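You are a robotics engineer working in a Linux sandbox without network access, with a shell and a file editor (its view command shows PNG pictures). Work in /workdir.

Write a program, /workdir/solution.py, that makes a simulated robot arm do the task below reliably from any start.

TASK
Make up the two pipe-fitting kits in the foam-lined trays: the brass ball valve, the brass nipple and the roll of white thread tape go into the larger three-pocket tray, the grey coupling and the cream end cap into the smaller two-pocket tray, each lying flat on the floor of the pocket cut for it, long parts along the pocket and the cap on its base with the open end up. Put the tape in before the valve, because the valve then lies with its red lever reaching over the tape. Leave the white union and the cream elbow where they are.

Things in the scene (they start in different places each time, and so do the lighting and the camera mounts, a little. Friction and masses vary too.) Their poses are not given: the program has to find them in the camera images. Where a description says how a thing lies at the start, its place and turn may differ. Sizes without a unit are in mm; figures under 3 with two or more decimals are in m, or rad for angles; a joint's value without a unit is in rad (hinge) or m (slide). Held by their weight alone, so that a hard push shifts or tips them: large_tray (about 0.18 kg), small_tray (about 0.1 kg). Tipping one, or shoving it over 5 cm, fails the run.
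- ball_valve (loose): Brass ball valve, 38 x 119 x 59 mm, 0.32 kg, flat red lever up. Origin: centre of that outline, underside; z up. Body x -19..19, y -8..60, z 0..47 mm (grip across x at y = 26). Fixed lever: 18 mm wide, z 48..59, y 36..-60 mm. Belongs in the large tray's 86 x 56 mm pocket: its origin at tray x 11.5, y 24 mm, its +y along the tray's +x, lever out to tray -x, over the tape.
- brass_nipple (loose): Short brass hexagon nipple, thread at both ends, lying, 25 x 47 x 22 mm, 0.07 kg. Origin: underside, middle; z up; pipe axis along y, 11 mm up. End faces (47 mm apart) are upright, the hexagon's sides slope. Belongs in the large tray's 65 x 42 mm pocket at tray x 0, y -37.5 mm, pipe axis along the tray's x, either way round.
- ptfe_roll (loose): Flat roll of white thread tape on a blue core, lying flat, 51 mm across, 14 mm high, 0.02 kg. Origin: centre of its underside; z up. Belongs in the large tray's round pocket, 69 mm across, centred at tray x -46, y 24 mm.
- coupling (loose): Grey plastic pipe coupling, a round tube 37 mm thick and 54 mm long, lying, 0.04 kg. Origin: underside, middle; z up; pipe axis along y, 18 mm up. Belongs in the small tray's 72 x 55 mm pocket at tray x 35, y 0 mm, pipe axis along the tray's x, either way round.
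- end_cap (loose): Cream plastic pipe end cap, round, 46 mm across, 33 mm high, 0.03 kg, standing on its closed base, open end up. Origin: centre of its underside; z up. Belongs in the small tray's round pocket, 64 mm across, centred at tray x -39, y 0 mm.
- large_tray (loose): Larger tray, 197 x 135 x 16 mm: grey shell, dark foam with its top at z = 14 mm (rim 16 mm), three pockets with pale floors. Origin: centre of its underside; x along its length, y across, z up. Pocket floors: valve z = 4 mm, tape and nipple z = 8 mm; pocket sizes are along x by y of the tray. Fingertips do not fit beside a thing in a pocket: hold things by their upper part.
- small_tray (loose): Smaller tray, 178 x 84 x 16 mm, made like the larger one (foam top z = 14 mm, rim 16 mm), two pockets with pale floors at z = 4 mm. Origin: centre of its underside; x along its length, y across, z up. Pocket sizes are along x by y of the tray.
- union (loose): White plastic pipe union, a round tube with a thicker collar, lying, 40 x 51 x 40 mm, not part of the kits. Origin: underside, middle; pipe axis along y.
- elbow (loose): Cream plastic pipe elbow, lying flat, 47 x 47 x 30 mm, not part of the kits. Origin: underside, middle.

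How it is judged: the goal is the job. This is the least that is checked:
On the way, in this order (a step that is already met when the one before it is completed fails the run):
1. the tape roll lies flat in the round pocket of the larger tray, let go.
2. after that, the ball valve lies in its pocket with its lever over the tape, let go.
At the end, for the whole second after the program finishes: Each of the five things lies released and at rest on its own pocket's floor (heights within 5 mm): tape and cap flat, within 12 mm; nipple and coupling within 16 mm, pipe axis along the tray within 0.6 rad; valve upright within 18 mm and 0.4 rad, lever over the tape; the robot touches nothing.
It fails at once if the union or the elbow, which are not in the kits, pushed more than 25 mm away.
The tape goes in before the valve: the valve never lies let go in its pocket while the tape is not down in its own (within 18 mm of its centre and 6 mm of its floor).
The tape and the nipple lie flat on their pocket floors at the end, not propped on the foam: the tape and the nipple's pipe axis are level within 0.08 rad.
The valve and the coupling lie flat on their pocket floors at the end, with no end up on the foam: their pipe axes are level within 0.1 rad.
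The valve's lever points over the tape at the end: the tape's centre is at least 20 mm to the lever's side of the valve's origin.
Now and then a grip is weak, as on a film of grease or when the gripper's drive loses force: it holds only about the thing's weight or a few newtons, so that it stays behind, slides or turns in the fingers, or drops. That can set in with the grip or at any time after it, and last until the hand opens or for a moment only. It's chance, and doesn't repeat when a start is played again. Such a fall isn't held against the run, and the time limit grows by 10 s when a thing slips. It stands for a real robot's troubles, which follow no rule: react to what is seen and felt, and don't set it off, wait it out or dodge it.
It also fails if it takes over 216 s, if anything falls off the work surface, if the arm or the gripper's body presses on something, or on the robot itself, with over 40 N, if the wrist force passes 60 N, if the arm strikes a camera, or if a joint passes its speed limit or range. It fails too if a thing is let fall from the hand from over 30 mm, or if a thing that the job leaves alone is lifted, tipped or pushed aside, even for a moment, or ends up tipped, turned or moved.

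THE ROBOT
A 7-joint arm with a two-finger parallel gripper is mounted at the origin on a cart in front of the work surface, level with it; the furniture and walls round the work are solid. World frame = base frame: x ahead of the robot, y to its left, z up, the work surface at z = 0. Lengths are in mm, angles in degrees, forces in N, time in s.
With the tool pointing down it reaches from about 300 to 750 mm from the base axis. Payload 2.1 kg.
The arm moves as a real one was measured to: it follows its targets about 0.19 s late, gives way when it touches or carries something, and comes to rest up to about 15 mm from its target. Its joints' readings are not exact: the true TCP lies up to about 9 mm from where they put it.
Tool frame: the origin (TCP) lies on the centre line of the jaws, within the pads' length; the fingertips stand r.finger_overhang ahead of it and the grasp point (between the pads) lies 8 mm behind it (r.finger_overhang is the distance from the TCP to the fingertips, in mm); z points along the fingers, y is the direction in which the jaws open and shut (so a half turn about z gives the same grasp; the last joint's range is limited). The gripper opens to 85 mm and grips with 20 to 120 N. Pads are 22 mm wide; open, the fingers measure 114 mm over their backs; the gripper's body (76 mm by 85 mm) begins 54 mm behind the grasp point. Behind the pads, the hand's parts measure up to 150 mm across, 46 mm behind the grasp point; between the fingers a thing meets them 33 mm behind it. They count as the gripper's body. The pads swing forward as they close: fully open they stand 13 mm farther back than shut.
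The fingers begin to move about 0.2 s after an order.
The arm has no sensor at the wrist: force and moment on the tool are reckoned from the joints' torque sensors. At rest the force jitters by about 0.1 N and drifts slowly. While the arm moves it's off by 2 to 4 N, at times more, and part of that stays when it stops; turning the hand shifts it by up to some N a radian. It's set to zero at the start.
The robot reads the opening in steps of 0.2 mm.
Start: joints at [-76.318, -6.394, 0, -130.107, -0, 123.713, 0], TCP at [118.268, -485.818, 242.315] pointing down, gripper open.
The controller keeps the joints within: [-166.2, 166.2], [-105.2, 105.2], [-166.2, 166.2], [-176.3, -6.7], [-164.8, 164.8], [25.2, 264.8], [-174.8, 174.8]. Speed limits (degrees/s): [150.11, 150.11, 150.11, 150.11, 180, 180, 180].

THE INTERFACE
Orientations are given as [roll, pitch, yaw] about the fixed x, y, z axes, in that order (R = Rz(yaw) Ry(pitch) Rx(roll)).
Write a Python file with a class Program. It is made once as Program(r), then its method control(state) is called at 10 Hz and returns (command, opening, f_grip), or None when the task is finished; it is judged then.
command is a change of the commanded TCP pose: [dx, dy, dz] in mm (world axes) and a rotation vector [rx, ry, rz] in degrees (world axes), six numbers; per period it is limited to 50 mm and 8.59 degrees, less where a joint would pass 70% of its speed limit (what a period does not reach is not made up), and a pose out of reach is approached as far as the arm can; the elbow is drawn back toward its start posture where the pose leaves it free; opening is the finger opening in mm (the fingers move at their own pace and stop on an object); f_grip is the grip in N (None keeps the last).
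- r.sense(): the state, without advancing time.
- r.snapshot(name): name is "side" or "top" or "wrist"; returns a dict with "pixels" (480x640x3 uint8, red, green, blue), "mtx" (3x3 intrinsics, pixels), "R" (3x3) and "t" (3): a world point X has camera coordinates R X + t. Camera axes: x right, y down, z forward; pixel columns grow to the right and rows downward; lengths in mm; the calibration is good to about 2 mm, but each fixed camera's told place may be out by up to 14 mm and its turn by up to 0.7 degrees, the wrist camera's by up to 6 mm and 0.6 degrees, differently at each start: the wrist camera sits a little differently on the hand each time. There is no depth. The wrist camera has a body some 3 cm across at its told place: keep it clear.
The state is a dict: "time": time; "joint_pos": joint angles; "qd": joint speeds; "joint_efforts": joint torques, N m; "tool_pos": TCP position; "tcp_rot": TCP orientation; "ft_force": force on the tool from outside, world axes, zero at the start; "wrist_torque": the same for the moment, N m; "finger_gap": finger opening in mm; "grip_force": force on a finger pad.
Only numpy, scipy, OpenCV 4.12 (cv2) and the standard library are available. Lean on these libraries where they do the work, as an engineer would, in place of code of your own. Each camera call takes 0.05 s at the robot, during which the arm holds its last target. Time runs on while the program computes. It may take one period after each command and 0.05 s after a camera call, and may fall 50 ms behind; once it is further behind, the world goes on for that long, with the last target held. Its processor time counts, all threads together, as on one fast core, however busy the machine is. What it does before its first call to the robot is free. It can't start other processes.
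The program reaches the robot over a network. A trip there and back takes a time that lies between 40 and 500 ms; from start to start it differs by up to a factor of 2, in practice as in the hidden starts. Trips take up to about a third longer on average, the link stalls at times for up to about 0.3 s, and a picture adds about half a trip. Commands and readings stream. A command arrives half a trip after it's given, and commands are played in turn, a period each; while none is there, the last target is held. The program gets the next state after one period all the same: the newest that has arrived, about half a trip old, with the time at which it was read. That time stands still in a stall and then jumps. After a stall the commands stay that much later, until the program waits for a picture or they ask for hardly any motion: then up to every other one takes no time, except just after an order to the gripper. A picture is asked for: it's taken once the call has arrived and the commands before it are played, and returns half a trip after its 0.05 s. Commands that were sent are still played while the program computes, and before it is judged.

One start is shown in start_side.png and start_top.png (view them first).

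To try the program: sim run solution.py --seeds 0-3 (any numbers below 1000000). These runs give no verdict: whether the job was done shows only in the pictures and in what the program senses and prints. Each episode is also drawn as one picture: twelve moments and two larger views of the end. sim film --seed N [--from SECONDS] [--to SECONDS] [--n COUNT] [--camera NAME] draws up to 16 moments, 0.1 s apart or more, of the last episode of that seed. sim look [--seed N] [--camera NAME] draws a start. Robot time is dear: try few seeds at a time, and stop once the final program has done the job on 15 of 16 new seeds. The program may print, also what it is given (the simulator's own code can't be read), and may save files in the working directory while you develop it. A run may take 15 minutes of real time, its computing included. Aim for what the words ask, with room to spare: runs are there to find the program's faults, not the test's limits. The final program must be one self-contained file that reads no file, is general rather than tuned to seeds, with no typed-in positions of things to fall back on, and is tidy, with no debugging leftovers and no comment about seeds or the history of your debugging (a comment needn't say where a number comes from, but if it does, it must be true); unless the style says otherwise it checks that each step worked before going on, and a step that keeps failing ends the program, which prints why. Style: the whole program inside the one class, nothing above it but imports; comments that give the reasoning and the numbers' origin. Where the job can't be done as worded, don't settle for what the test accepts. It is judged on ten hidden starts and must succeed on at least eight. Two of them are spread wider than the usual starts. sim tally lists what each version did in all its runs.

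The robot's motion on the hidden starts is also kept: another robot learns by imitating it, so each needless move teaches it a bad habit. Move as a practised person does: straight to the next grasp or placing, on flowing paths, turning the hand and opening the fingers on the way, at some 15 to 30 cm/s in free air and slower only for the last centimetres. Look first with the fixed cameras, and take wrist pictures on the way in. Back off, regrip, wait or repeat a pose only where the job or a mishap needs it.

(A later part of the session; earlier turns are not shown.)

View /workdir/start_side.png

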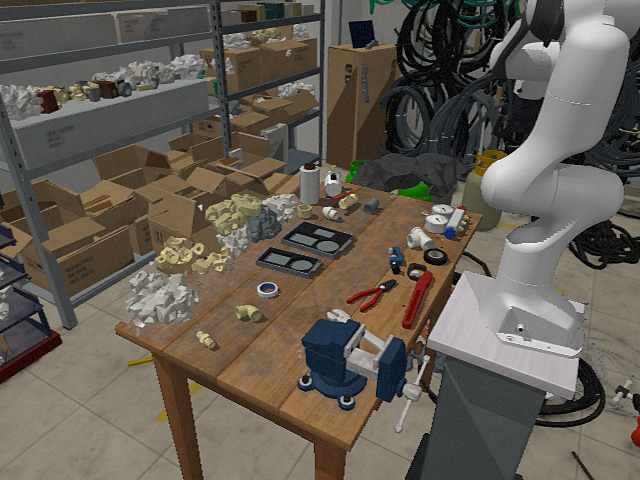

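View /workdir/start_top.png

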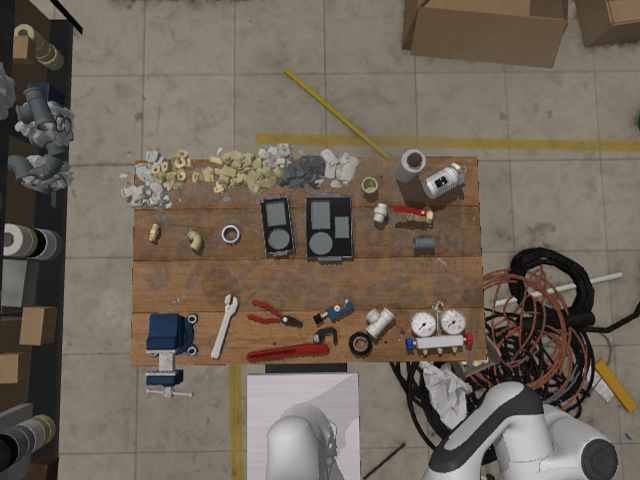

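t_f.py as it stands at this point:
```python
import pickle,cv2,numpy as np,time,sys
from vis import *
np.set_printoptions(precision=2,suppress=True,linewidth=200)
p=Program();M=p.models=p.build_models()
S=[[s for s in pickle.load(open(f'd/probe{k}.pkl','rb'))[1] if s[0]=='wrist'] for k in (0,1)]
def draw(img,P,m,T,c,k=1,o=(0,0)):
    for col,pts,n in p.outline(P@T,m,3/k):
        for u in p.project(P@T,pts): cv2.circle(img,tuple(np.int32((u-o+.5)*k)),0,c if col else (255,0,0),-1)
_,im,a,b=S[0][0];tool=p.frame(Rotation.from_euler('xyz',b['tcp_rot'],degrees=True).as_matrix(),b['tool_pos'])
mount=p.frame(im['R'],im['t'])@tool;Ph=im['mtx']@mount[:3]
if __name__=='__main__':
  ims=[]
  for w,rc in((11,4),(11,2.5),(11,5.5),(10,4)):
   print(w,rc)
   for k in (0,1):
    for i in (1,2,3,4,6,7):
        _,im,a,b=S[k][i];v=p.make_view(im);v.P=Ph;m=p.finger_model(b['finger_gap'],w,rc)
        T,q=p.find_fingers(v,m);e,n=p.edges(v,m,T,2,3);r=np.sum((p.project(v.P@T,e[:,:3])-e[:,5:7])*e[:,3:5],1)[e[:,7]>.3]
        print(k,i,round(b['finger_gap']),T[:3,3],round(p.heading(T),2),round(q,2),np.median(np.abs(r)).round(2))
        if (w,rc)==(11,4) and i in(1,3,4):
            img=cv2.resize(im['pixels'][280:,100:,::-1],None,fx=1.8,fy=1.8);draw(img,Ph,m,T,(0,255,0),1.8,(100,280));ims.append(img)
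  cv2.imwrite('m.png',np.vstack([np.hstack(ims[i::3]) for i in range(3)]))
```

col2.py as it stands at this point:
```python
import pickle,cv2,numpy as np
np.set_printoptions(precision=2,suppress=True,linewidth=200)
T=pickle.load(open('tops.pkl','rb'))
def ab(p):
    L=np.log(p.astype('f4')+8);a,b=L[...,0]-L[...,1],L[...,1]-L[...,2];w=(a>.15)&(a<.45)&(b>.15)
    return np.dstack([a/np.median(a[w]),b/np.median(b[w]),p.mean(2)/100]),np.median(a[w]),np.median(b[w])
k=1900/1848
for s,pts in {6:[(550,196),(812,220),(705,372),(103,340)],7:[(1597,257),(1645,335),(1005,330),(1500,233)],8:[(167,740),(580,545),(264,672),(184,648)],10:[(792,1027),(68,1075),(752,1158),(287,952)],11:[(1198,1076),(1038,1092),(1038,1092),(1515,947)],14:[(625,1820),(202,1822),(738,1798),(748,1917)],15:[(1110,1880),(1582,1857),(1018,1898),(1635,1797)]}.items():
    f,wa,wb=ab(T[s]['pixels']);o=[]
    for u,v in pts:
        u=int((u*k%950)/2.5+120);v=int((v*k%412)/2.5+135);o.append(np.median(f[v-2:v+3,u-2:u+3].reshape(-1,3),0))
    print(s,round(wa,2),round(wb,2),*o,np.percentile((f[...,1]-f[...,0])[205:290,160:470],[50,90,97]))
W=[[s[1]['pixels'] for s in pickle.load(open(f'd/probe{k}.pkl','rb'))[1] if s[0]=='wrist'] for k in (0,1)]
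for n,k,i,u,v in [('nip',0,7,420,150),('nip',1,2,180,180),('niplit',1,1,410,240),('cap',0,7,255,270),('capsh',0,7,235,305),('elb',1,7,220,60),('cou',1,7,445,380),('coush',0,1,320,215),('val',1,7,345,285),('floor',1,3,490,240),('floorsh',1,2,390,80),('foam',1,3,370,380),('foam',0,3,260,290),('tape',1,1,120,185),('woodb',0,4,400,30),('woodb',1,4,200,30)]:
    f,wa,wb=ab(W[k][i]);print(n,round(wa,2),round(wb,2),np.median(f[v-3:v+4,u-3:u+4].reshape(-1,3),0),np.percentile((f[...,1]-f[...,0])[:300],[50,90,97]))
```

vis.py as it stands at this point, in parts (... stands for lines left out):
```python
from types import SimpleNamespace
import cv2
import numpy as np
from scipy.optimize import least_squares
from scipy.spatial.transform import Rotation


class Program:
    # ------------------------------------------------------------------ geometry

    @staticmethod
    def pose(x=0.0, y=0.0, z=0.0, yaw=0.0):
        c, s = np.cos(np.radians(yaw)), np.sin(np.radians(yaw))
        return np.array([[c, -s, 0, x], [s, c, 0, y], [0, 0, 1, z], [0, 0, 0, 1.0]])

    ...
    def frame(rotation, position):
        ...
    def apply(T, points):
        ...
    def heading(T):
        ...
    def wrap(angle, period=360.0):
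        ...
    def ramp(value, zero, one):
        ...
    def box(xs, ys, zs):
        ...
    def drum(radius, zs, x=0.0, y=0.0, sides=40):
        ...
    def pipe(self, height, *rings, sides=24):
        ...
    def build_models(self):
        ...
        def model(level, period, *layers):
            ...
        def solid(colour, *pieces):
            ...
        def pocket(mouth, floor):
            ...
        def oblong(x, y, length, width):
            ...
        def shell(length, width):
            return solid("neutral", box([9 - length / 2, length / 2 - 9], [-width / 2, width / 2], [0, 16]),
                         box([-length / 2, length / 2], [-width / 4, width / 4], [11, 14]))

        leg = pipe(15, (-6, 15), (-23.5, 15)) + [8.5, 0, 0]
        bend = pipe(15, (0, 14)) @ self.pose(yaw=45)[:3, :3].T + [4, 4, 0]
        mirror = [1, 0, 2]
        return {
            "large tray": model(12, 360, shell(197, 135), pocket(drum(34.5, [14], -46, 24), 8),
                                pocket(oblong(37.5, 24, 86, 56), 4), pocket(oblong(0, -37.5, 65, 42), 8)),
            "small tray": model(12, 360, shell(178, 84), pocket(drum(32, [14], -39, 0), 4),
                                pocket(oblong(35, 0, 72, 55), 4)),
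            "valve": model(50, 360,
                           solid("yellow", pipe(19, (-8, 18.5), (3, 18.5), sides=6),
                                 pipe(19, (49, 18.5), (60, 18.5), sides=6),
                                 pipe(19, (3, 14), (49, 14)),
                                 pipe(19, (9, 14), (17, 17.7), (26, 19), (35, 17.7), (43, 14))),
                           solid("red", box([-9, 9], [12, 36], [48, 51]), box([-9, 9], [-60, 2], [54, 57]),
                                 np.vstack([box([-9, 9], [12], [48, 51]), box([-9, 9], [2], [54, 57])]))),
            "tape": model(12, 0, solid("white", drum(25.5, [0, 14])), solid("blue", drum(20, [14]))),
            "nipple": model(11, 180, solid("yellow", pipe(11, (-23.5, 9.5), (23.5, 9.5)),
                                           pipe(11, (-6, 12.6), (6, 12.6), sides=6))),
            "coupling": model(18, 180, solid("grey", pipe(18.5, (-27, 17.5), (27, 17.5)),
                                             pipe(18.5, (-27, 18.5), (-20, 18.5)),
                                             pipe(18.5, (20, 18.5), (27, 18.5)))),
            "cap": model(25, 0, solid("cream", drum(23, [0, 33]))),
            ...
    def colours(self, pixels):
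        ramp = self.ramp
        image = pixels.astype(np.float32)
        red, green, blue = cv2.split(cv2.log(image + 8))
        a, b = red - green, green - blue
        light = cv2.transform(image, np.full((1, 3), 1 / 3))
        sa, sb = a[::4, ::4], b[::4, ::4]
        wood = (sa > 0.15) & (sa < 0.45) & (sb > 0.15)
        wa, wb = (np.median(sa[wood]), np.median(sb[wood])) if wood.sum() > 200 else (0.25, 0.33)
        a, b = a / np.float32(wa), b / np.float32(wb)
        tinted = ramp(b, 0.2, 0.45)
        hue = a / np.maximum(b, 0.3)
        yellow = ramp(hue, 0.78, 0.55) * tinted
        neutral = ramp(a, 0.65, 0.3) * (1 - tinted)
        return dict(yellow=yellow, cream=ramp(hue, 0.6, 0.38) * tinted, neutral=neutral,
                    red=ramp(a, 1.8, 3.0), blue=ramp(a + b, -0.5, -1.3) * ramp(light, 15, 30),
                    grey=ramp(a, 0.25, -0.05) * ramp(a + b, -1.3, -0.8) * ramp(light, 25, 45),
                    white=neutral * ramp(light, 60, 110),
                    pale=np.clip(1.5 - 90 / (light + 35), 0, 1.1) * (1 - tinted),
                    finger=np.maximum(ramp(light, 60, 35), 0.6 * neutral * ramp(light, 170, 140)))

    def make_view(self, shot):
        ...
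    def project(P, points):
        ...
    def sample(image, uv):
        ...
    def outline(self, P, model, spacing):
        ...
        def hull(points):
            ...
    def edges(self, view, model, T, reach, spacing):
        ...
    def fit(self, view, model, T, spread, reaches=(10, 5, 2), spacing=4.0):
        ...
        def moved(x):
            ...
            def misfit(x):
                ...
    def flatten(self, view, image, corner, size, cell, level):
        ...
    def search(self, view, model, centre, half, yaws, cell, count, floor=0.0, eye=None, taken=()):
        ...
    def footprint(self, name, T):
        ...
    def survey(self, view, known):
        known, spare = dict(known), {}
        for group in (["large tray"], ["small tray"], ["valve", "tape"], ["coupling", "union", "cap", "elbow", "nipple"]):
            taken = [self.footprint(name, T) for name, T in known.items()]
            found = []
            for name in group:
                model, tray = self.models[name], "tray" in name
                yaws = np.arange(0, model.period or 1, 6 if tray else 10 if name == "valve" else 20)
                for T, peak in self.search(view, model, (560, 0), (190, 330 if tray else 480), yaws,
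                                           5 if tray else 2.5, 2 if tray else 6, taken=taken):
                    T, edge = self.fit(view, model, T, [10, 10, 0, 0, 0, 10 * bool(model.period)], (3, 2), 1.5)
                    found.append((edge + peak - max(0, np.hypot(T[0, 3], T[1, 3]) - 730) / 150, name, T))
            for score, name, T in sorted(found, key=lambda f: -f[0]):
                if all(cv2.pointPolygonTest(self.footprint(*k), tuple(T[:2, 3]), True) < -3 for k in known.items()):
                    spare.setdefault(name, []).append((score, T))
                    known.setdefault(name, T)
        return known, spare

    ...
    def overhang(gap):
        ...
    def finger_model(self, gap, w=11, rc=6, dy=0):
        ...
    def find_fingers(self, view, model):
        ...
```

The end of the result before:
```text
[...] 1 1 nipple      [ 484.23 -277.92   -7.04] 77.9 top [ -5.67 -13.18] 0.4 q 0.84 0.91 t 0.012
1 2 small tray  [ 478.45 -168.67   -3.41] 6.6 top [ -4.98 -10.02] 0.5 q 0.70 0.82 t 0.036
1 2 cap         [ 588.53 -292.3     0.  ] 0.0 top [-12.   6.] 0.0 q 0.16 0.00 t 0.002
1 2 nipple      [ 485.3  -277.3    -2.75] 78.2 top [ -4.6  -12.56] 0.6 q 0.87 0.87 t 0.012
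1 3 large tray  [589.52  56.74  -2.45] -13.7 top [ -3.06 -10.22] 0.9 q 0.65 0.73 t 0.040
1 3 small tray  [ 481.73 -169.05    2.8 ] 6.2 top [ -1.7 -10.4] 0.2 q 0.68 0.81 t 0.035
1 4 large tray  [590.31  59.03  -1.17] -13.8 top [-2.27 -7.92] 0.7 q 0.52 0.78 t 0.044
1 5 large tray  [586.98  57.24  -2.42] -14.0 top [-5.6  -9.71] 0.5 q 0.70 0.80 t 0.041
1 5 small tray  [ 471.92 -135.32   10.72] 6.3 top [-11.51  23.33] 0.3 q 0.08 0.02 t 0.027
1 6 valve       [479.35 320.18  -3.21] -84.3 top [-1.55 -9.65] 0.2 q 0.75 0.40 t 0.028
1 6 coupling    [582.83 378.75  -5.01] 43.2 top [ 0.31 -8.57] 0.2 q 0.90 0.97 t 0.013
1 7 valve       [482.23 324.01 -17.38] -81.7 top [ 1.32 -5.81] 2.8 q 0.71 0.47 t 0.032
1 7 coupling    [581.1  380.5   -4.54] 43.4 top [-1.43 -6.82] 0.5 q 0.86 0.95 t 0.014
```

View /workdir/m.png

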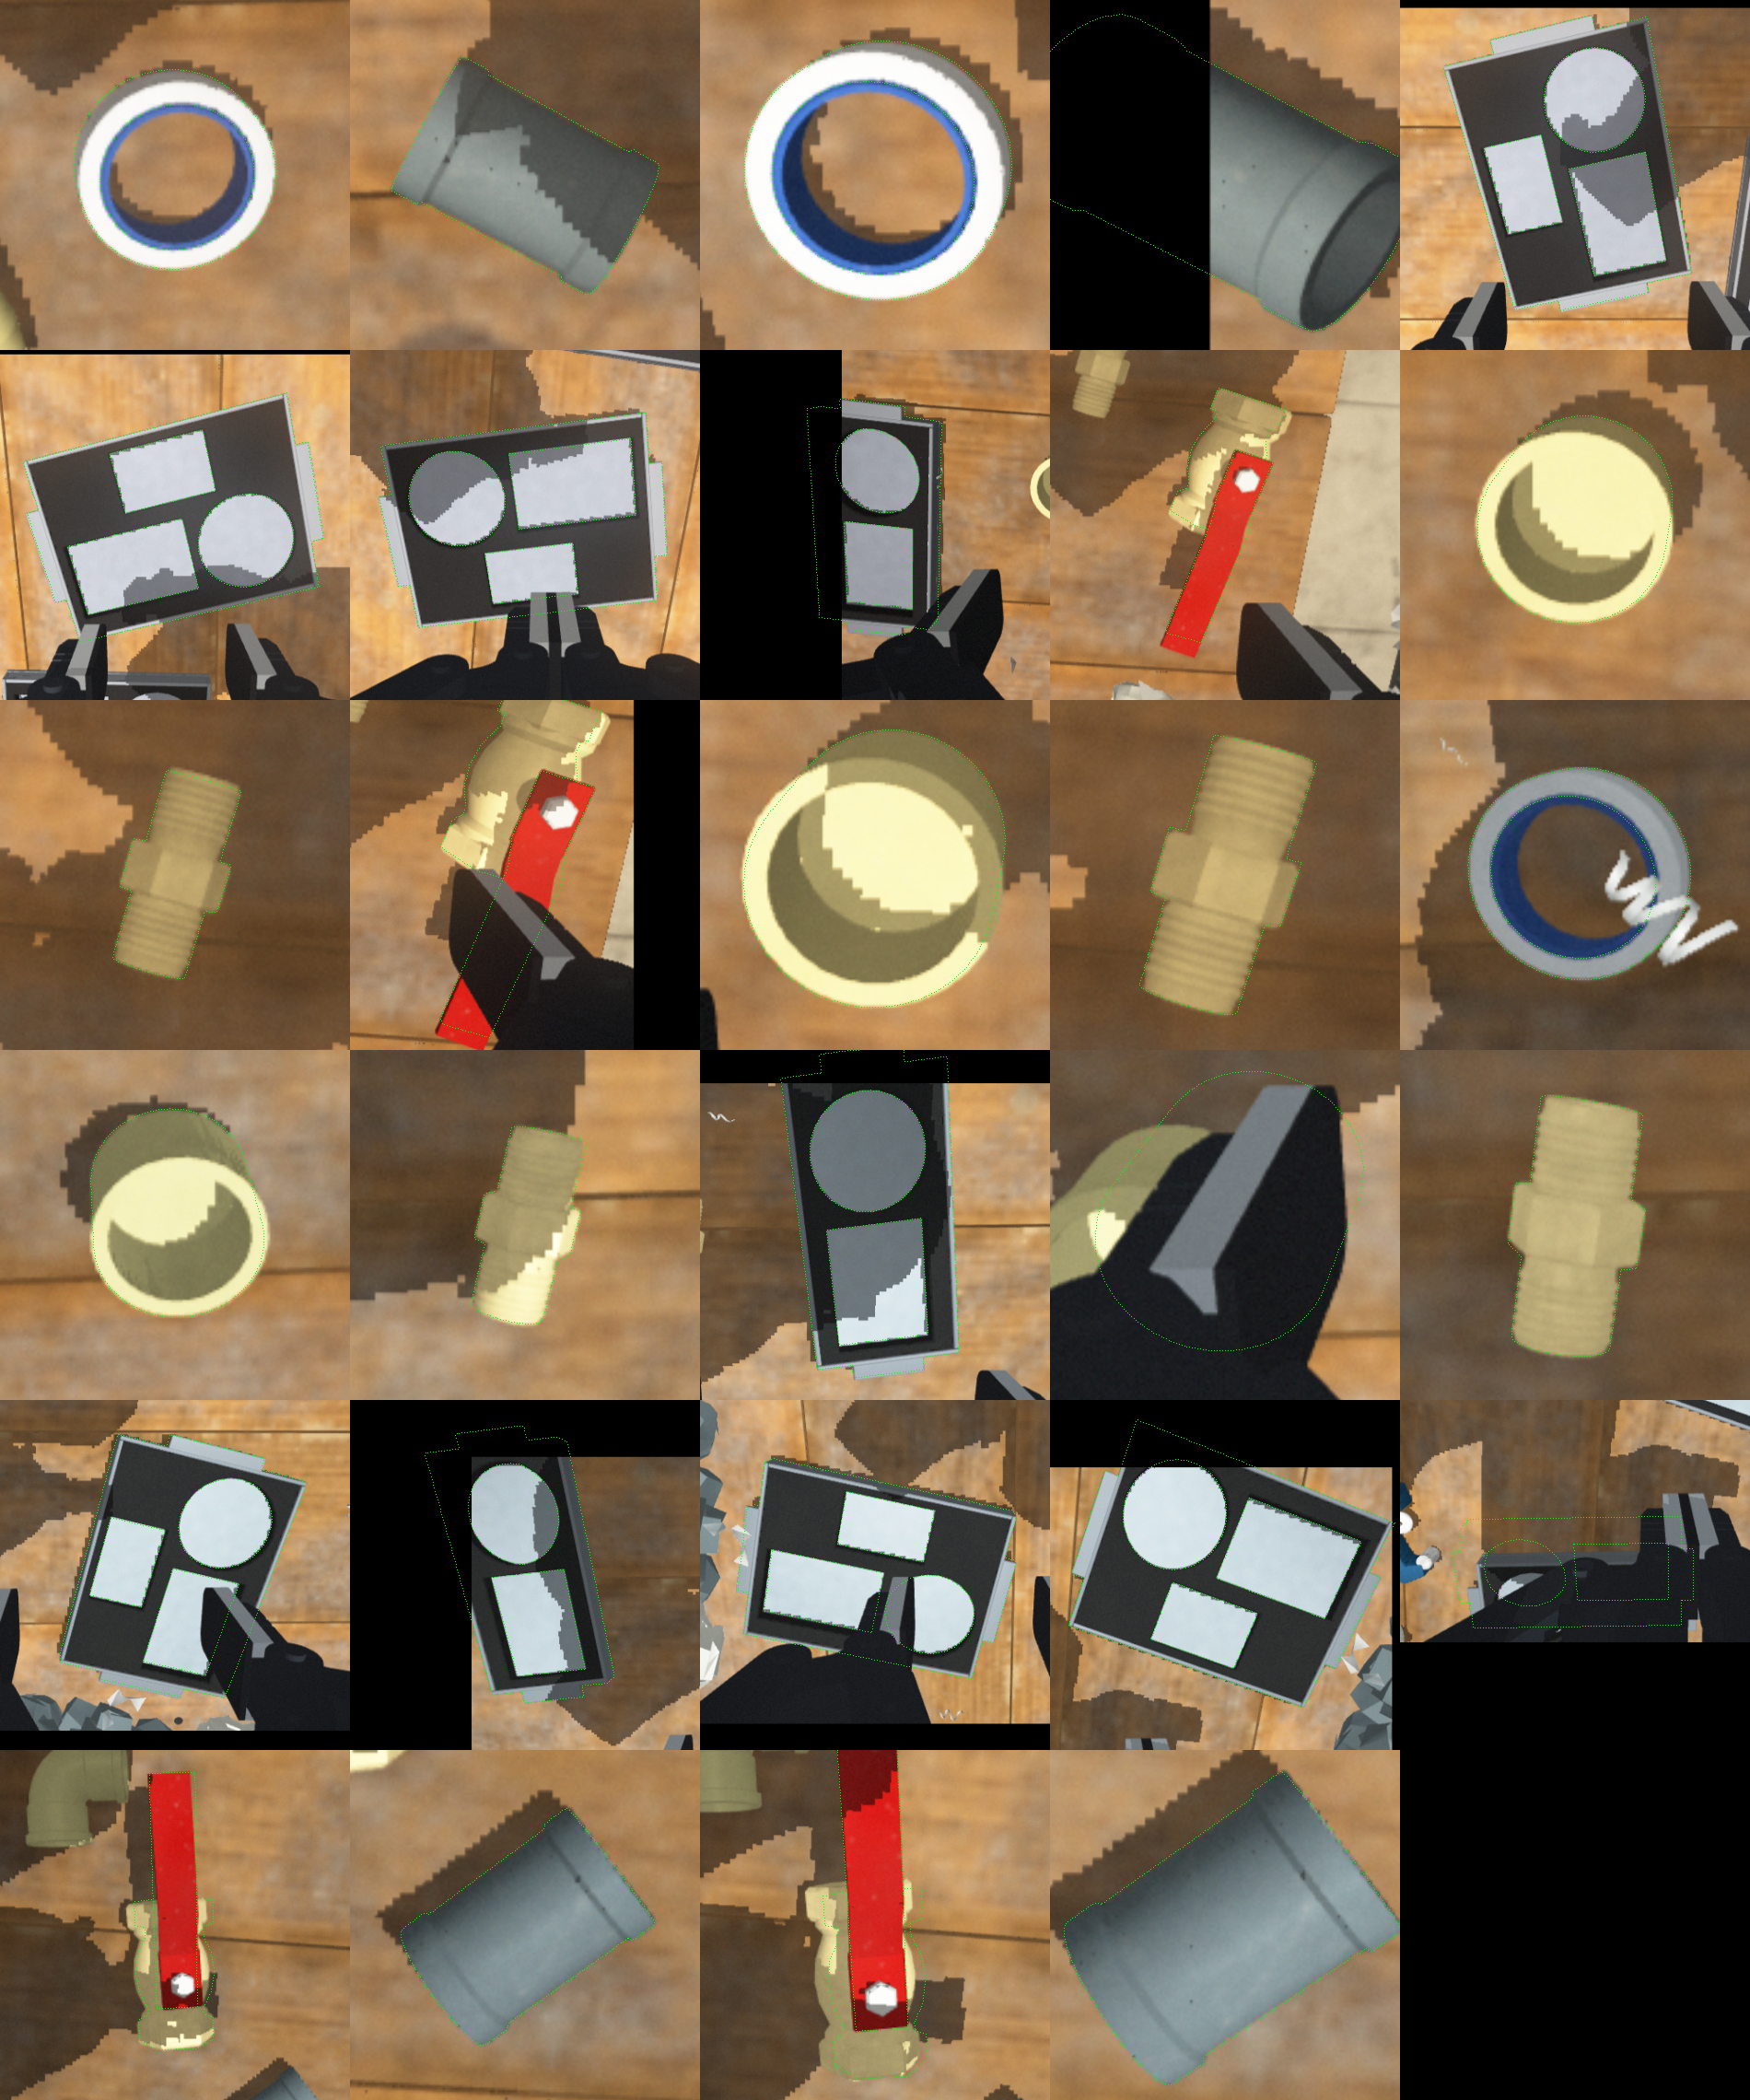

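```bash
cd /workdir; cat > dims.py <<'E'
from t_f import *
from scipy.optimize import minimize
box,drum,pipe=p.box,p.drum,p.pipe
so=lambda c,*x:SimpleNamespace(colour=c,pieces=x,hollow=False)
mo=lambda *l:SimpleNamespace(layers=l)
def valve(h,rh,lh,rb,rn,wl,z1,z2,ya,yb,ye,t,y0,y1):
    return mo(so('yellow',pipe(h,(y0,rh),(y0+lh,rh),sides=6),pipe(h,(y1-lh,rh),(y1,rh),sides=6),pipe(h,(3,rn),(49,rn)),pipe(h,(9,rn),(17,rn+.74*(rb-rn)),(26,rb),(35,rn+.74*(rb-rn)),(43,rn))),
      so('red',box([-wl,wl],[ya,ye],[z1,z1+t]),box([-wl,wl],[-59.5,yb],[z2,z2+t]),np.vstack([box([-wl,wl],[ya],[z1,z1+t]),box([-wl,wl],[yb],[z2,z2+t])])))
D=dict(valve=(valve,[19,19,10,19,14,9,49,56,12,2,35,3,-8,59.5]),
 cap=(lambda r,r2,h:mo(so('cream',drum(r,[h,33]),drum(r2,[0,33]))),[23,21.5,26]),
 tape=(lambda r,r2,z:mo(so('white',drum(r,[0.5,13.5])),so('blue',drum(r2,[z]))),[25.5,19.5,14]),
 nipple=(lambda L,r,r2,rh,lh:mo(so('yellow',pipe(11,(-L,r2),(-6,r),(6,r),(L,r2)),pipe(11,(-lh,rh),(lh,rh),sides=6))),[23.5,9.5,9,12.6,6]),
 coupling=(lambda L,r,r2,l:mo(so('grey',pipe(r,(-L,r2),(L,r2)),pipe(r,(-L,r),(l-L,r)),pipe(r,(L-l,r),(L,r)))),[27,18.4,17.3,7]))
def tune(n,obs):
    f,x0=D[n];x0=np.array(x0,float);x=x0.copy()
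    obs=[list(o) for o in obs]
    for reach in (10,7,5,3,3):
        m=f(*x);E=[]
        for o in obs:
            o[1],_=p.fit(o[0],m,o[1],[5,5,0,0,0,5*(n not in('cap','tape'))],(reach,reach));e,_=p.edges(o[0],m,o[1],reach,3);E.append(e[e[:,7]>.4])
        from scipy.spatial import cKDTree
        def res(z):
            m=f(*z[:len(x)]);r=[]
            for o,e,d in zip(obs,E,z[len(x):].reshape(-1,3)):
                P=o[0].P@o[1]@p.pose(d[0],d[1],0,d[2]);L=p.outline(P,m,.7);uv=p.project(P,np.vstack([l[1] for l in L]));nn=np.vstack([l[2] for l in L])
                _,j=cKDTree(np.c_[uv,nn*6]).query(np.c_[e[:,5:7],e[:,3:5]*6]);r.append(np.sum((uv[j]-e[:,5:7])*nn[j],1))
            return np.r_[np.concatenate(r),(z[:len(x)]-x0)*.5,z[len(x):]*.1]
        def jac(z):
            r=res(z);return np.array([(res(z+.15*d)-res(z-.15*d))/.3 for d in np.eye(len(z))]).T
        s=least_squares(res,np.r_[x,np.zeros(3*len(obs))],jac,loss='cauchy',f_scale=reach/3,max_nfev=6);x=s.x[:len(x)]
    print(n,x,np.median(np.abs(s.fun)))
    for o in obs: print('   ',o[1][:3,3],p.fit(o[0],f(*x),o[1],[5,5,8,0,0,5*(n not in('cap','tape'))])[0][2,3].round(1))
if __name__=='__main__':
  tops=[pickle.load(open(f'd/probe{k}.pkl','rb'))[1][0][1] for k in (0,1)];O={}
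  for k in (0,1):
    known,_=p.survey(p.make_view(tops[k]),{})
    v=p.make_view(S[k][6][1]);v.P=Ph;F,q=p.find_fingers(v,p.finger_model(85.08))
    for i in (1,2,6,7):
        _,im,a,b=S[k][i];v=p.make_view(im);tool=np.linalg.inv(p.frame(im['R'],im['t']))@mount
        v.P=Ph@F@np.linalg.inv(tool);eye=-np.linalg.solve(v.P[:,:3],v.P[:,3])
        for l in p.finger_model(b['finger_gap']).layers:
            for pc in l.pieces: cv2.fillConvexPoly(v.clear,cv2.convexHull(np.int32(p.project(Ph@F,pc))),0)
        for n,T0 in known.items():
            u=p.project(v.P@T0,np.zeros((1,3)))[0]
            if not(50<u[0]<590 and 40<u[1]<420) or n not in D: continue
            m=M[n];(T,pk),=p.search(v,m,T0[:2,3],(35,35),p.heading(T0)+(np.arange(-12,13,3) if m.period else np.zeros(1)),1.5,1,eye=eye,floor=-1.7)
            if pk>.4:O.setdefault(n,[]).append((v,T))
  for n in O: tune(n,O[n])
E
OMP_NUM_THREADS=1 python3 dims.py
```

```text
tape [25.57 20.46 13.07] 0.2517775403729124
    [ 522.23 -271.11   -1.7 ] -4.9
    [ 524.91 -269.69   -1.7 ] -1.3
    [ 459.74 -439.36   -1.7 ] 0.2
coupling [26.92 18.38 17.03  7.63] 0.18192611414307325
    [ 471.38 -350.1    -1.7 ] 0.1
    [ 473.78 -349.37   -1.7 ] -0.1
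    [581.45 378.13  -1.7 ] -2.4
    [579.55 379.74  -1.7 ] -2.1
valve [15.28 19.51  9.39 15.73 15.56  8.46 40.29 49.91 10.21 -4.27 38.2   4.32 -6.59 61.27] 0.5737775976692182
    [542.23 418.85  -1.7 ] -2.4
    [540.43 420.92  -1.7 ] 0.1
    [478.39 321.23  -1.7 ] -2.6
    [476.43 322.8   -1.7 ] -2.1
cap [23.17 21.16 29.38] 0.2189352016268391
    [534.96 286.01  -1.7 ] -1.6
    [533.4 286.9  -1.7] -1.6
    [ 595.54 -310.44   -1.7 ] -3.3
nipple [23.45  9.06  8.98 12.49  5.58] 0.2782668229244974
    [472.65 359.68  -1.7 ] -2.5
    [470.73 360.49  -1.7 ] -2.4
    [ 483.08 -278.85   -1.7 ] -2.8
    [ 485.22 -277.     -1.7 ] 0.2
```

```bash
cd /workdir; cat > solution.py <<'E'
import itertools
from types import SimpleNamespace

import cv2
import numpy as np
from scipy.optimize import least_squares
from scipy.spatial.transform import Rotation


class Program:
    """Makes up the two pipe-fitting kits."""

    class Mishap(Exception):
        """A step did not work; the part is looked for again and taken anew."""

    PARTS = {
        "tape": SimpleNamespace(width=51, spot=0, tips=6, jaws=None, force=40, mass=0.02,
                                tray="large tray", seat=(-46, 24, 8)),
        "valve": SimpleNamespace(width=38, spot=26, tips=13, jaws=90, force=90, mass=0.32,
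                                 tray="large tray", seat=(11.5, 24, 4)),
        "nipple": SimpleNamespace(width=47, spot=0, tips=7, jaws=0, force=50, mass=0.07,
                                  tray="large tray", seat=(0, -37.5, 8)),
        "coupling": SimpleNamespace(width=37, spot=0, tips=12, jaws=90, force=40, mass=0.04,
                                    tray="small tray", seat=(35, 0, 4)),
        "cap": SimpleNamespace(width=46, spot=0, tips=15, jaws=None, force=40, mass=0.03,
                               tray="small tray", seat=(-39, 0, 4)),
    }
    FOAM = 14
    SPARE = 22
    WRIST = 163
    LINKS = ((0, 333, 0), (0, 0, -90), (0, 316, 90), (82.5, 0, 90), (-82.5, 384, -90), (0, 0, 90), (88, 0, 90))
    TOOL = 269.4
    PLAY = np.array([[-0.4, -1.25, -0.4, -0.55, -0.9, -1.3, -0.6], [0.4, 1.0, 0.4, 1.2, 0.9, 0.9, 5.7]])

    def __init__(self, r):
        self.r = r
        self.models = self.build_models()
        self.job = self.work()
        self.opening, self.force, self.held = 85.0, 40.0, None
        self.lean = np.zeros(7)
        self.speed = np.zeros(5)
        self.trim = np.zeros(5)
        self.heights, self.offsets, self.mounts = [], [], []

    def control(self, state):
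        self.state = state
        return next(self.job, None)

    # ------------------------------------------------------------------ the job

    def work(self):
        top = self.look_around()
        for name, pick_yaw, place_yaw in self.plan(top):
            for attempt in range(4):
                try:
                    if attempt:
                        pick_yaw, place_yaw = yield from self.find_again(name)
                    yield from self.pick(name, pick_yaw)
                    yield from self.place(name, place_yaw)
                    break
                except self.Mishap as mishap:
                    print(f"{self.state['time']:.1f} s, {name}: {mishap}")
                    yield from self.recover(name)
            else:
                print(f"Stopping: the {name} could not be put in its pocket.")
                return
        yield from self.travel(np.r_[self.ref[:2], 110, self.ref[3], 0], 110)
        yield from self.hold(3)
        print("Both kits are made up.")

    def look_around(self):
        top = self.make_view(self.r.snapshot("top"))
        self.wrist_shot = shot = self.r.snapshot("wrist")
        self.state = self.r.sense()
        self.sent = self.tool()
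        self.mount = self.frame(shot["R"], shot["t"]) @ self.sent
        self.q = np.array(self.state["joint_pos"], float)
        self.ref = np.r_[self.sent[:3, 3], self.heading(self.sent), 0]
        self.told, self.spare = self.survey(top, {})
        self.at = {}
        return top

    def where(self, name):
        if name in self.at:
            return self.at[name]
        T = self.told[name].copy()
        if self.offsets:
            places, shifts = np.array(self.offsets).transpose(1, 0, 2)
            T[:2, 3] += np.average(shifts, 0, 1 / (100 + np.linalg.norm(places - T[:2, 3], axis=1)) ** 2)
        T[2, 3] = self.ground(T[:2, 3])
        return T

    def ground(self, place):
        levels = [0] + [z for _, z, _ in self.heights]
        weights = [1 / 25] + [1 / (s ** 2 + (0.006 * np.linalg.norm(p - place)) ** 2) for p, _, s in self.heights]
        return np.average(levels, weights=weights)

    def seat(self, name):
        part = self.PARTS[name]
        return self.where(part.tray) @ self.pose(*part.seat, -90)

    def grip_point(self, name, T):
        return self.apply(T, [0, self.PARTS[name].spot, 0])

    def wrist_angle(self, place, yaw):
        return np.degrees(np.arctan2(place[1], place[0])) - yaw

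    def grasps(self, name, clutter):
        part, T = self.PARTS[name], self.where(name)
        start, end = self.grip_point(name, T), self.grip_point(name, self.seat(name))
        along = self.heading(self.where(part.tray))
        options = []
        if part.jaws is None:
            for yaw in np.arange(-180, 181, 15.0):
                askew = self.wrap(yaw - along, 180)
                options.append((yaw, yaw - askew + np.clip(askew, -35, 35) if name == "cap" else yaw, 0))
        else:
            period = self.models[name].period
            for half, turns in itertools.product(range(-2, 3), range(-2, 3)):
                square = self.heading(T) + part.jaws + 180 * half
                excess = self.wrist_angle(start, square)
                excess -= np.clip(excess, -self.WRIST, self.WRIST)
                if abs(excess) <= (18 if name == "valve" else 0):
                    turn = self.wrap(along - 90 - self.heading(T), period) + period * turns
                    options.append((square + excess, square + excess + turn, 0.2 * abs(excess)))
        inner = (part.width + self.SPARE) / 2
        result = []
        for pick, place, cost in options:
            if max(abs(self.wrist_angle(start, pick)), abs(self.wrist_angle(end, place))) <= self.WRIST + 0.01:
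                for reach, weight in ((inner + 18, 20), (80, 3)):
                    spots = self.box(np.linspace(-15, 15, 9), np.linspace(inner, reach, 8), [0])
                    spots = self.apply(self.pose(*start, pick), np.vstack([spots, -spots]))
                    cost += weight * clutter(spots).mean()
                result.append((pick, place, cost + self.leg(start, end, place - pick)))
        return np.array(result)

    @staticmethod
    def leg(start, end, turn):
        return np.maximum(np.linalg.norm((end - start)[:2]) / 280, np.abs(turn) / 75) + np.abs(turn) / 150

    def clutter(self, view, name):
        mask = np.float32(1 - view.colour["wood"])
        T = self.where(name)
        for layer in self.models[name].layers:
            for piece in layer.pieces:
                outline = cv2.convexHull(np.int32(self.project(view.P @ T, piece).round()))
                cv2.fillConvexPoly(mask, outline, 0)
                cv2.polylines(mask, [outline], True, 0, 3)
        return lambda spots: self.sample(mask, self.project(view.P, spots + [0, 0, 15])[None])

    def plan(self, top):
        grasps = {name: self.grasps(name, self.clutter(top, name)) for name in self.PARTS}
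        best = (np.inf, None)
        for order in itertools.permutations(self.PARTS):
            if order.index("tape") > order.index("valve") or order[0] == "tape" or order[-1] == "coupling":
                continue
            place, yaws, costs, paths = self.ref[:3], self.ref[3:4], np.zeros(1), [[]]
            for name in order:
                options = grasps[name]
                total = costs[:, None] + options[:, 2] + self.leg(place, self.where(name)[:3, 3],
                                                                  options[:, 0] - yaws[:, None])
                paths = [paths[i] + [(name, *option[:2])] for i, option in zip(total.argmin(axis=0), options)]
                place, yaws, costs = self.seat(name)[:3, 3], options[:, 1], total.min(axis=0)
            if costs.min() < best[0]:
                best = (costs.min(), paths[costs.argmin()])
        return best[1]

    def pick(self, name, yaw):
        part = self.PARTS[name]
        self.opening, self.force = part.width + self.SPARE, part.force
        spot = self.grip_point(name, self.where(name))
        height = spot[2] + (125 if name == "valve" else 105)
        yield from self.travel(np.r_[spot[:2], height, yaw, 0], height)
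        view = self.wrist_view()
        T = self.locate(view, name)
        if part.jaws is not None:
            yaw += self.wrap(self.heading(T) + part.jaws - yaw, 180)
        spot = self.grip_point(name, T)
        excess = self.wrist_angle(spot, yaw)
        yaw += excess - np.clip(excess, -self.WRIST - 2, self.WRIST + 2)
        yield from self.descend(np.r_[spot[:2], spot[2] + part.tips + self.overhang(part.width), yaw, 0])
        yield from self.settle(3.0, 1.5)
        self.opening = 0.0
        yield from self.hold(5)
        self.in_hand = np.linalg.inv(self.tool()) @ T
        self.in_hand[1, 3] -= self.grip_point(name, self.in_hand)[1]
        self.held, self.last_held = name, spot

    def place(self, name, yaw):
        part = self.PARTS[name]
        goal = self.placing(name, yaw)
        valve = self.where("valve")[:2, 3]
        way = np.linspace(self.ref[:2], goal[:2], 20)
        near = name != "valve" and np.linalg.norm(way - valve, axis=1).min() < 120
        height = goal[2] - part.seat[2] + (78 if near else 58)
        yield from self.travel(np.r_[goal[:2], height, goal[3:]], height)
        view = self.wrist_view()
        self.check_hold(view, name)
        self.locate(view, part.tray)
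        yield from self.descend(self.placing(name, yaw))
        yield from self.settle(3.5, 2.0)
        self.held, self.opening = None, part.width + 12.0
        self.at[name] = self.tool() @ self.in_hand
        yield from self.hold(3)
        self.check_seat(self.wrist_view(), name)

    def placing(self, name, yaw):
        part, seat = self.PARTS[name], self.seat(name)
        if part.jaws is not None:
            yaw += self.wrap(self.heading(seat) - self.heading(self.hand([0, 0, 0, yaw, 0]) @ self.in_hand), 180)
        T = self.hand([0, 0, 0, yaw, 0]) @ self.in_hand
        position = self.grip_point(name, seat) - self.grip_point(name, T)
        position[2] = max(position[2], seat[2, 3] - part.seat[2] + self.FOAM + self.overhang(part.width))
        return np.r_[position, yaw, 0]

    def check_hold(self, view, name):
        hand = SimpleNamespace(**{**vars(view), "P": view.P @ view.tool})
        T, quality = self.fit(hand, self.models[name], self.in_hand, [4, 1, 2, 0, 3, 2], (14, 7, 3))
        self.note("hold", name, hand, T, quality, self.in_hand)
        self.cover(view, self.models[name], view.tool @ self.in_hand, 8)

    def check_seat(self, view, name):
        T, quality = self.fit(view, self.models[name], self.at[name], [4, 4, 2, 0, 0, 2], (14, 7, 3))
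        self.note("seat", name, view, T, quality, self.seat(name))

    def note(self, *args):
        pass

    def recover(self, name):
        self.held = None
        yield from self.hold(3)

    def find_again(self, name):
        yield from self.travel(np.r_[self.last_held[:2], 180, self.ref[3], 0], 180)
        self.wrist_view()
        raise SystemExit

    def locate(self, view, name):
        model, T = self.models[name], self.where(name)
        tray = "tray" in name
        turns = np.arange(-12, 13, 4) if model.period and not tray else np.zeros(1)
        half = 15 if name in self.at else 25 if self.offsets else 45
        (T, _), = self.search(view, model, T[:2, 3], (half, half), self.heading(T) + turns, 1.5, 1, T[2, 3], view.eye)
        turn = 5 * bool(model.period)
        free, quality = self.fit(view, model, T, [5, 5, 6, 0, 0, turn])
        if quality > 0.45:
            self.heights.append((T[:2, 3], free[2, 3], 1.2 if tray else 2.0))
        T = free.copy()
        T[:3, 3] = view.eye + (T[:3, 3] - view.eye) * (self.ground(T[:2, 3]) - view.eye[2]) / (T[2, 3] - view.eye[2])
        T, quality = self.fit(view, model, T, [5, 5, 0, 0, 0, turn], (4, 2))
        self.note("find z %.1f" % free[2, 3], name, view, T, quality, self.where(name))
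        if quality < 0.25:
            raise self.Mishap(f"the {name} is not where it was expected")
        if name not in self.at:
            self.offsets.append((self.told[name][:2, 3], (T - self.told[name])[:2, 3]))
        self.at[name] = T
        return T

    # ------------------------------------------------------------------ motion

    def tool(self):
        return self.frame(Rotation.from_euler("xyz", self.state["tcp_rot"], degrees=True).as_matrix(),
                          self.state["tool_pos"])

    def hand(self, target):
        return self.frame(Rotation.from_euler("xyz", [180, target[4], target[3]], degrees=True).as_matrix(), target[:3])

    @staticmethod
    def twist(start, end):
        return np.r_[(end - start)[:3, 3], Rotation.from_matrix(end[:3, :3] @ start[:3, :3].T).as_rotvec(degrees=True)]

    def shifted(self, T, twist):
        return self.frame(Rotation.from_rotvec(twist[3:], degrees=True).as_matrix() @ T[:3, :3], T[:3, 3] + twist[:3])

    def kinematics(self, q):
        T, frames = np.eye(4), []
        for (a, d, alpha), angle in zip(self.LINKS, q):
            c, s = np.cos(np.radians(alpha)), np.sin(np.radians(alpha))
            T = T @ self.frame([[1, 0, 0], [0, c, -s], [0, s, c]], [a, 0, 0]) @ self.pose(z=d, yaw=angle)
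            frames.append(T)
        T = T @ self.pose(z=self.TOOL)
        axes, origins = np.array(frames)[:, :3, 2], np.array(frames)[:, :3, 3]
        return T, np.vstack([np.radians(np.cross(axes, T[:3, 3] - origins)).T, axes.T])

    def step(self, target):
        self.speed, self.ref = target - self.ref, target
        aim, q = self.hand(target + self.trim), self.q
        for pull in (0.065, 0):
            T, J = self.kinematics(q)
            elbow = np.eye(7)[2] * -pull * q[2]
            q = q + elbow + np.linalg.pinv(J) @ (self.twist(T, aim) - J @ elbow)
        rate = (self.PLAY[1] - self.PLAY[0]) / 3
        self.lean = np.clip(self.lean + np.clip(10 * (q - self.q), -rate, rate), *self.PLAY)
        self.q = q
        command = self.twist(self.sent, self.shifted(aim, J @ self.lean))
        command *= min(1, 45 / (np.linalg.norm(command[:3]) + 1e-9), 8.4 / (np.linalg.norm(command[3:]) + 1e-9))
        self.sent = self.shifted(self.sent, command)
        yield command, self.opening, self.force
        if self.held:
            if self.state["finger_gap"] < self.PARTS[self.held].width - 10:
                raise self.Mishap("it slipped out of the fingers")
            self.last_held = np.array(self.state["tool_pos"])

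    def hold(self, periods):
        for _ in range(periods):
            yield from self.step(self.ref)

    @staticmethod
    def cruise(periods, ramp):
        u = np.arange(periods) + 0.5
        return np.sin(np.pi / 2 * np.minimum(1, np.minimum(u, periods - u) / min(ramp, periods / 2))) ** 1.5

    def play(self, *strokes):
        steps = np.zeros((max(start + len(pace) for start, pace, _ in strokes), 5))
        for start, pace, change in strokes:
            steps[start:start + len(pace)] += np.outer(pace / pace.sum(), change)
        for target in self.ref + np.cumsum(steps, axis=0):
            yield from self.step(target)

    def travel(self, goal, height):
        up = np.eye(5)[2]
        across = (goal - self.ref) * (1 - up)
        rise = max(0, height - self.ref[2])
        lift = int(4 + rise / 22)
        start = int(round(0.55 * lift)) if self.ref[2] < 60 else 0
        periods = int(5.5 + max(np.linalg.norm(across[:2]) / 28, np.abs(across[3:]).max() / 7.3))
        self.trim *= 0
        yield from self.play((0, self.cruise(lift, 4), rise * up), (start, self.cruise(periods, 6), across),
                             (start, self.cruise(periods, 12), (goal[2] - self.ref[2] - rise) * up))

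    def descend(self, goal):
        up = np.eye(5)[2]
        across = (goal - self.ref) * (1 - up)
        periods = int(4 + max(np.linalg.norm(across[:2]) / 10, np.abs(across[3:]).max() / 4))
        count = int(6.5 + (self.ref[2] - goal[2]) / 18)
        u = (np.arange(count) + 0.5) / count
        yield from self.play((0, self.cruise(periods, 3), across),
                             (periods - 4, u ** 1.3 * (1 - u) ** 1.7, (goal - self.ref) * up))

    def settle(self, sideways, upright):
        for _ in range(3):
            for waited in range(14):
                before = self.state
                yield from self.hold(1)
                error = self.ref[:3] - self.state["tool_pos"]
                if np.hypot(*error[:2]) < sideways and abs(error[2]) < upright and waited > 7:
                    self.note("settled", error, self.wrap(self.ref[3] - self.heading(self.tool())))
                    return
                lapse = self.state["time"] - before["time"]
                if waited >= 8 and np.linalg.norm(self.state["tool_pos"] - before["tool_pos"]) < 3 * lapse:
                    break
            self.note("trim", error, self.wrap(self.ref[3] - self.heading(self.tool())))
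            self.trim[:3] += np.clip(error, -6, 6)

    # ------------------------------------------------------------------ wrist camera

    def wrist_view(self):
        shot = self.r.snapshot("wrist")
        self.state = self.r.sense()
        view = self.make_view(shot)
        view.tool = np.linalg.inv(self.frame(shot["R"], shot["t"])) @ self.mount
        view.P = shot["mtx"] @ self.mount[:3]
        fingers = self.finger_model(self.state["finger_gap"])
        if len(self.mounts) < 3 and self.opening and self.ref[2] > 80:
            T, quality = self.find_fingers(view, fingers)
            self.note("fingers", T[:3, 3], quality)
            self.mounts.append((quality, T))
        view.P = view.P @ max(self.mounts, key=lambda m: m[0])[1]
        self.cover(view, fingers, np.eye(4), 2)
        view.P = view.P @ np.linalg.inv(view.tool)
        view.eye = -np.linalg.solve(view.P[:, :3], view.P[:, 3])
        return view

    def cover(self, view, model, T, margin):
        for layer in model.layers:
            for piece in layer.pieces:
                outline = cv2.convexHull(np.int32(self.project(view.P @ T, piece).round()))
                cv2.fillConvexPoly(view.clear, outline, 0)
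                cv2.polylines(view.clear, [outline], True, 0, 2 * margin)

E
python3 - <<'E'
s=open('vis.py').read()
s=s[s.index("    # ------------------------------------------------------------------ geometry"):]
i=s.index('            "valve": model');j=s.index('            "union"')
s=s[:i]+'''            "valve": model(50, 360,
                           solid("yellow", pipe(16.5, (-8, 19.2), (1.5, 19.2), sides=6),
                                 pipe(16.5, (50, 19.2), (59.5, 19.2), sides=6), pipe(16.5, (0, 14.5), (52, 14.5)),
                                 pipe(16.5, (9, 14.5), (17, 16), (26, 16.5), (35, 16), (43, 14.5))),
                           solid("red", box([-8.5, 8.5], [10, 36], [43, 47]), box([-8.5, 8.5], [-59.5, -4], [52, 56]),
                                 np.vstack([box([-8.5, 8.5], [10], [43, 47]), box([-8.5, 8.5], [-4], [52, 56])]))),
            "tape": model(12, 0, solid("white", drum(25.55, [0.5, 13.5])), solid("blue", drum(20.35, [13.5]))),
            "nipple": model(11, 180, solid("yellow", pipe(11, (-23.45, 9), (23.45, 9)),
                                           pipe(11, (-5.6, 12.5), (5.6, 12.5), sides=6))),
            "coupling": model(18, 180, solid("grey", pipe(18.4, (-26.9, 17), (26.9, 17)),
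                                             pipe(18.4, (-26.9, 18.4), (-19.3, 18.4)),
                                             pipe(18.4, (19.3, 18.4), (26.9, 18.4)))),
            "cap": model(25, 0, solid("cream", drum(23.15, [29, 33]), drum(21.15, [0, 33]))),
'''+s[j:]
s=s.replace("(560, 0), (190, 330 if tray else 480)","(545, 0), (210, 330 if tray else 490)")
s=s.replace("return dict(yellow=yellow,","return dict(wood=tinted * ramp(hue, 0.55, 0.78) * ramp(a, 2.5, 1.8), yellow=yellow,")
open('solution.py','a').write(s)
E
cat > dev.py <<'E'
import sys,os,pickle,time,traceback
import numpy as np,cv2
ns={};exec(open('/workdir/solution.py').read(),ns);Base=ns['Program']
np.set_printoptions(precision=1,suppress=True,linewidth=200)
class Rob:
    def __init__(s,r,p): s.r=r;s.p=p
    def sense(s): return s.r.sense()
    def snapshot(s,n):
        im=s.r.snapshot(n);s.p.shots.append((n,im,s.r.sense(),len(s.p.log)));return im
class Program(Base):
    def __init__(s,r):
        s.log=[];s.shots=[];s.notes=[];Base.__init__(s,Rob(r,s))
    def note(s,*a):
        if len(a)==6:
            w,n,v,T,q,T0=a;d=s.twist(T0,T)
            print('%.1f'%s.state['time'],w,n,T[:3,3],'d',d,'q %.2f'%q,'gap %.1f'%s.state['finger_gap'])
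            s.notes.append((w,n,len(s.shots)-1,v.P,T,q,T0))
        else: print('%.1f'%s.state['time'],*[round(x,2) if isinstance(x,float) else x for x in a])
    def control(s,st):
        try: c=Base.control(s,st)
        except BaseException: traceback.print_exc(file=sys.stdout);c=None
        if c is None:
            f='d/run%d.pkl'%(time.time()*10%1e7);print(f)
            pickle.dump(dict(log=s.log,shots=s.shots,notes=s.notes,mounts=s.mounts),open(f,'wb'))
        else: s.log.append((st,s.sent.copy(),s.ref.copy(),s.q.copy(),s.lean.copy(),c[1],s.held))
        return c
E
cat > show.py <<'E'
import sys,pickle,cv2,numpy as np
from solution import Program
p=Program(None);d=pickle.load(open(sys.argv[1],'rb'));ims=[]
sel=[int(x) for x in sys.argv[2:]]
for i,(n,im,st,k) in enumerate(d['shots']):
    if i<2 and not sel or sel and i not in sel: continue
    img=im['pixels'][...,::-1].copy()
    for w,nm,j,P,T,q,T0 in d['notes']:
        if j==i:
            for c,pts,_ in p.outline(P@T,p.models[nm],5):
                for u in p.project(P@T,pts): cv2.circle(img,tuple(np.int32(u.round())),1,(0,255,0),-1)
    cv2.putText(img,'%d %.1f'%(i,st['time']),(5,25),0,.9,(255,0,255),2);ims.append(img if sel else cv2.resize(img,(480,360),interpolation=cv2.INTER_AREA))
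c=3
ims+=[ims[0]*0]*(c-1)
cv2.imwrite('m.png',np.vstack([np.hstack(ims[i:i+c]) for i in range(0,len(ims)-c+1,c)]))
E
sim run dev.py --seeds 0
```

```text
seed 0: ran (74.39 s, 0.74 s of it while the program computed)
  peaks (forces smoothed over 0.04 s; joint_speed as a share of its limit): {'wrist_N': 11.59, 'joint_speed': 0.41}
  printed:
    4.3 fingers [ 4.  -1.7 -1.9] 0.8
    4.3 find z -0.9 nipple [ 483.  -274.5   -0.8] d [-6.2 -8.1 -0.   0.   0.  -3. ] q 0.86 gap 68.9
    7.0 trim [-6.7  4.3 -1.6] 0.61
    8.2 trim [-4.5  2.6 -4.6] 0.5
    9.2 trim [ 7.5 -4.8  5.5] 0.49
    12.3 hold nipple [ 2.5  0.  10.9] d [0. 0. 0. 0. 0. 0.] q -0.00 gap 45.5
    12.3 find z -2.4 large tray [586.8  60.   -2.1] d [ 0.4  1.1 -0.   0.   0.   0.7] q 0.74 gap 45.5
    14.1 settled [-2.1  0.5 -0.8] 1.45
    15.1 seat nipple [580.1  20.8  10.7] d [   2.3   -2.8    4.8   -0.3    0.5 -178.2] q 0.08 gap 59.0
    18.0 fingers [ 4.  -1.7 -1.8] 0.76
    18.0 find z -2.5 coupling [578.9 379.8  -2.1] d [ 2.7  0.3 -0.   0.   0.   1.5] q 0.95 gap 59.0
    20.5 trim [-9.1 -4.6 -7. ] 0.48
    21.5 settled [-2.5 -0.1 -1.2] 0.38
    25.6 hold coupling [-4.6  0.6 20.6] d [-3.1  0.6 -2.  -0.  -3.2 -0.9] q 0.41 gap 35.0
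    25.6 find z -2.2 small tray [ 478.8 -167.7   -2. ] d [ 1.2 -1.2  0.   0.   0.   0.5] q 0.86 gap 35.0
    27.6 trim [-3.8  1.3 -0.2] 0.5
    28.4 trim [-4.1  1.5 -0.2] 0.6
    29.4 settled [-3.2  0.9 -0.3] 2.31
    30.5 seat coupling [ 519.5 -166.3    4.3] d [   6.    -2.7    2.3    0.8   -1.6 -176.2] q 0.05 gap 49.1
    32.7 fingers [ 3.9 -1.7 -2. ] 0.8
    32.7 find z -1.4 cap [ 595.8 -308.3   -1.7] d [ 0.7 -2.1  0.   0.   0.   0. ] q 0.82 gap 67.9
    34.7 settled [-1.8  2.2  1.4] -0.05
    37.4 hold cap [-2.7 -0.1 21.6] d [-0.8 -0.1 -0.8  0.   2.6  1. ] q 0.79 gap 44.1
    37.4 find z -2.1 small tray [ 478.5 -166.4   -2. ] d [-0.3  1.2 -0.   0.   0.  -0. ] q 0.89 gap 44.1
    39.2 trim [-6.1 -2.2 -0.8] 4.01
    40.2 trim [-4.5  2.7 -0.8] 4.14
    41.1 settled [-1.5  1.5 -0.8] 4.13
    42.1 seat cap [ 440.3 -171.7    2.7] d [ 0.6 -0.7  0.7 -0.1 -0.8 78.3] q 0.79 gap 58.0
    44.6 find z -1.8 tape [ 457.9 -435.5   -1.7] d [-1.2  0.6 -0.   0.   0.   0. ] q 0.96 gap 73.1
    46.8 trim [-2.7  2.3  0.7] 1.08
    47.8 trim [-3.3  3.7 -0. ] 4.52
    49.0 trim [-2.5  1.8 -5.4] 4.76
    52.9 hold tape [-6.3 -0.5 13.4] d [-3.4 -0.5 -5.8 -0.   8.1  3.5] q 0.04 gap 48.6
    52.9 find z -1.8 large tray [589.9  60.2  -2. ] d [3.1 0.2 0.1 0.  0.  0.6] q 0.75 gap 48.6
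    55.3 trim [-6.4 -0.5  0.1] 0.86
    56.5 trim [-7.8 -0.8 -3.9] 0.54
    57.4 settled [1.9 0.6 0.4] 0.53
    58.4 seat tape [532.7  91.5  23.8] d [-18.   -2.6  17.8   0.5  -0.9 113. ] q 0.03 gap 62.9
    60.8 find z -0.0 valve [477.1 322.9  -1.6] d [ 0.1 -0.2 -0.   0.   0.   2.1] q 0.48 gap 60.0
    63.3 trim [-4.8 -1.1 -0.4] 0.87
    64.3 trim [-5.4 -4.4 -1.6] 0.58
    65.5 trim [ 0.5  0.8 -4. ] 0.5
    68.6 hold valve [-26.1   0.4  23.2] d [-0.5  0.1 -2.9 -0.  -2.7 -0.9] q 0.11 gap 33.3
    68.6 find z -1.8 large tray [589.4  58.2  -1.9] d [-0.6 -2.1  0.1  0.   0.   0.1] q 0.60 gap 33.3
    70.5 settled [-1.9  1.2 -0.3] 0.73
    71.4 seat valve [608.4  78.5   5.3] d [ 2.3 -0.4  3.2 -0.6  0.6 -2.3] q 0.13 gap 50.1
    Both kits are made up.
    d/run2187942.pkl
seed 0 drawn, picture: /workdir/pics/film_3_0.png
1 run
```

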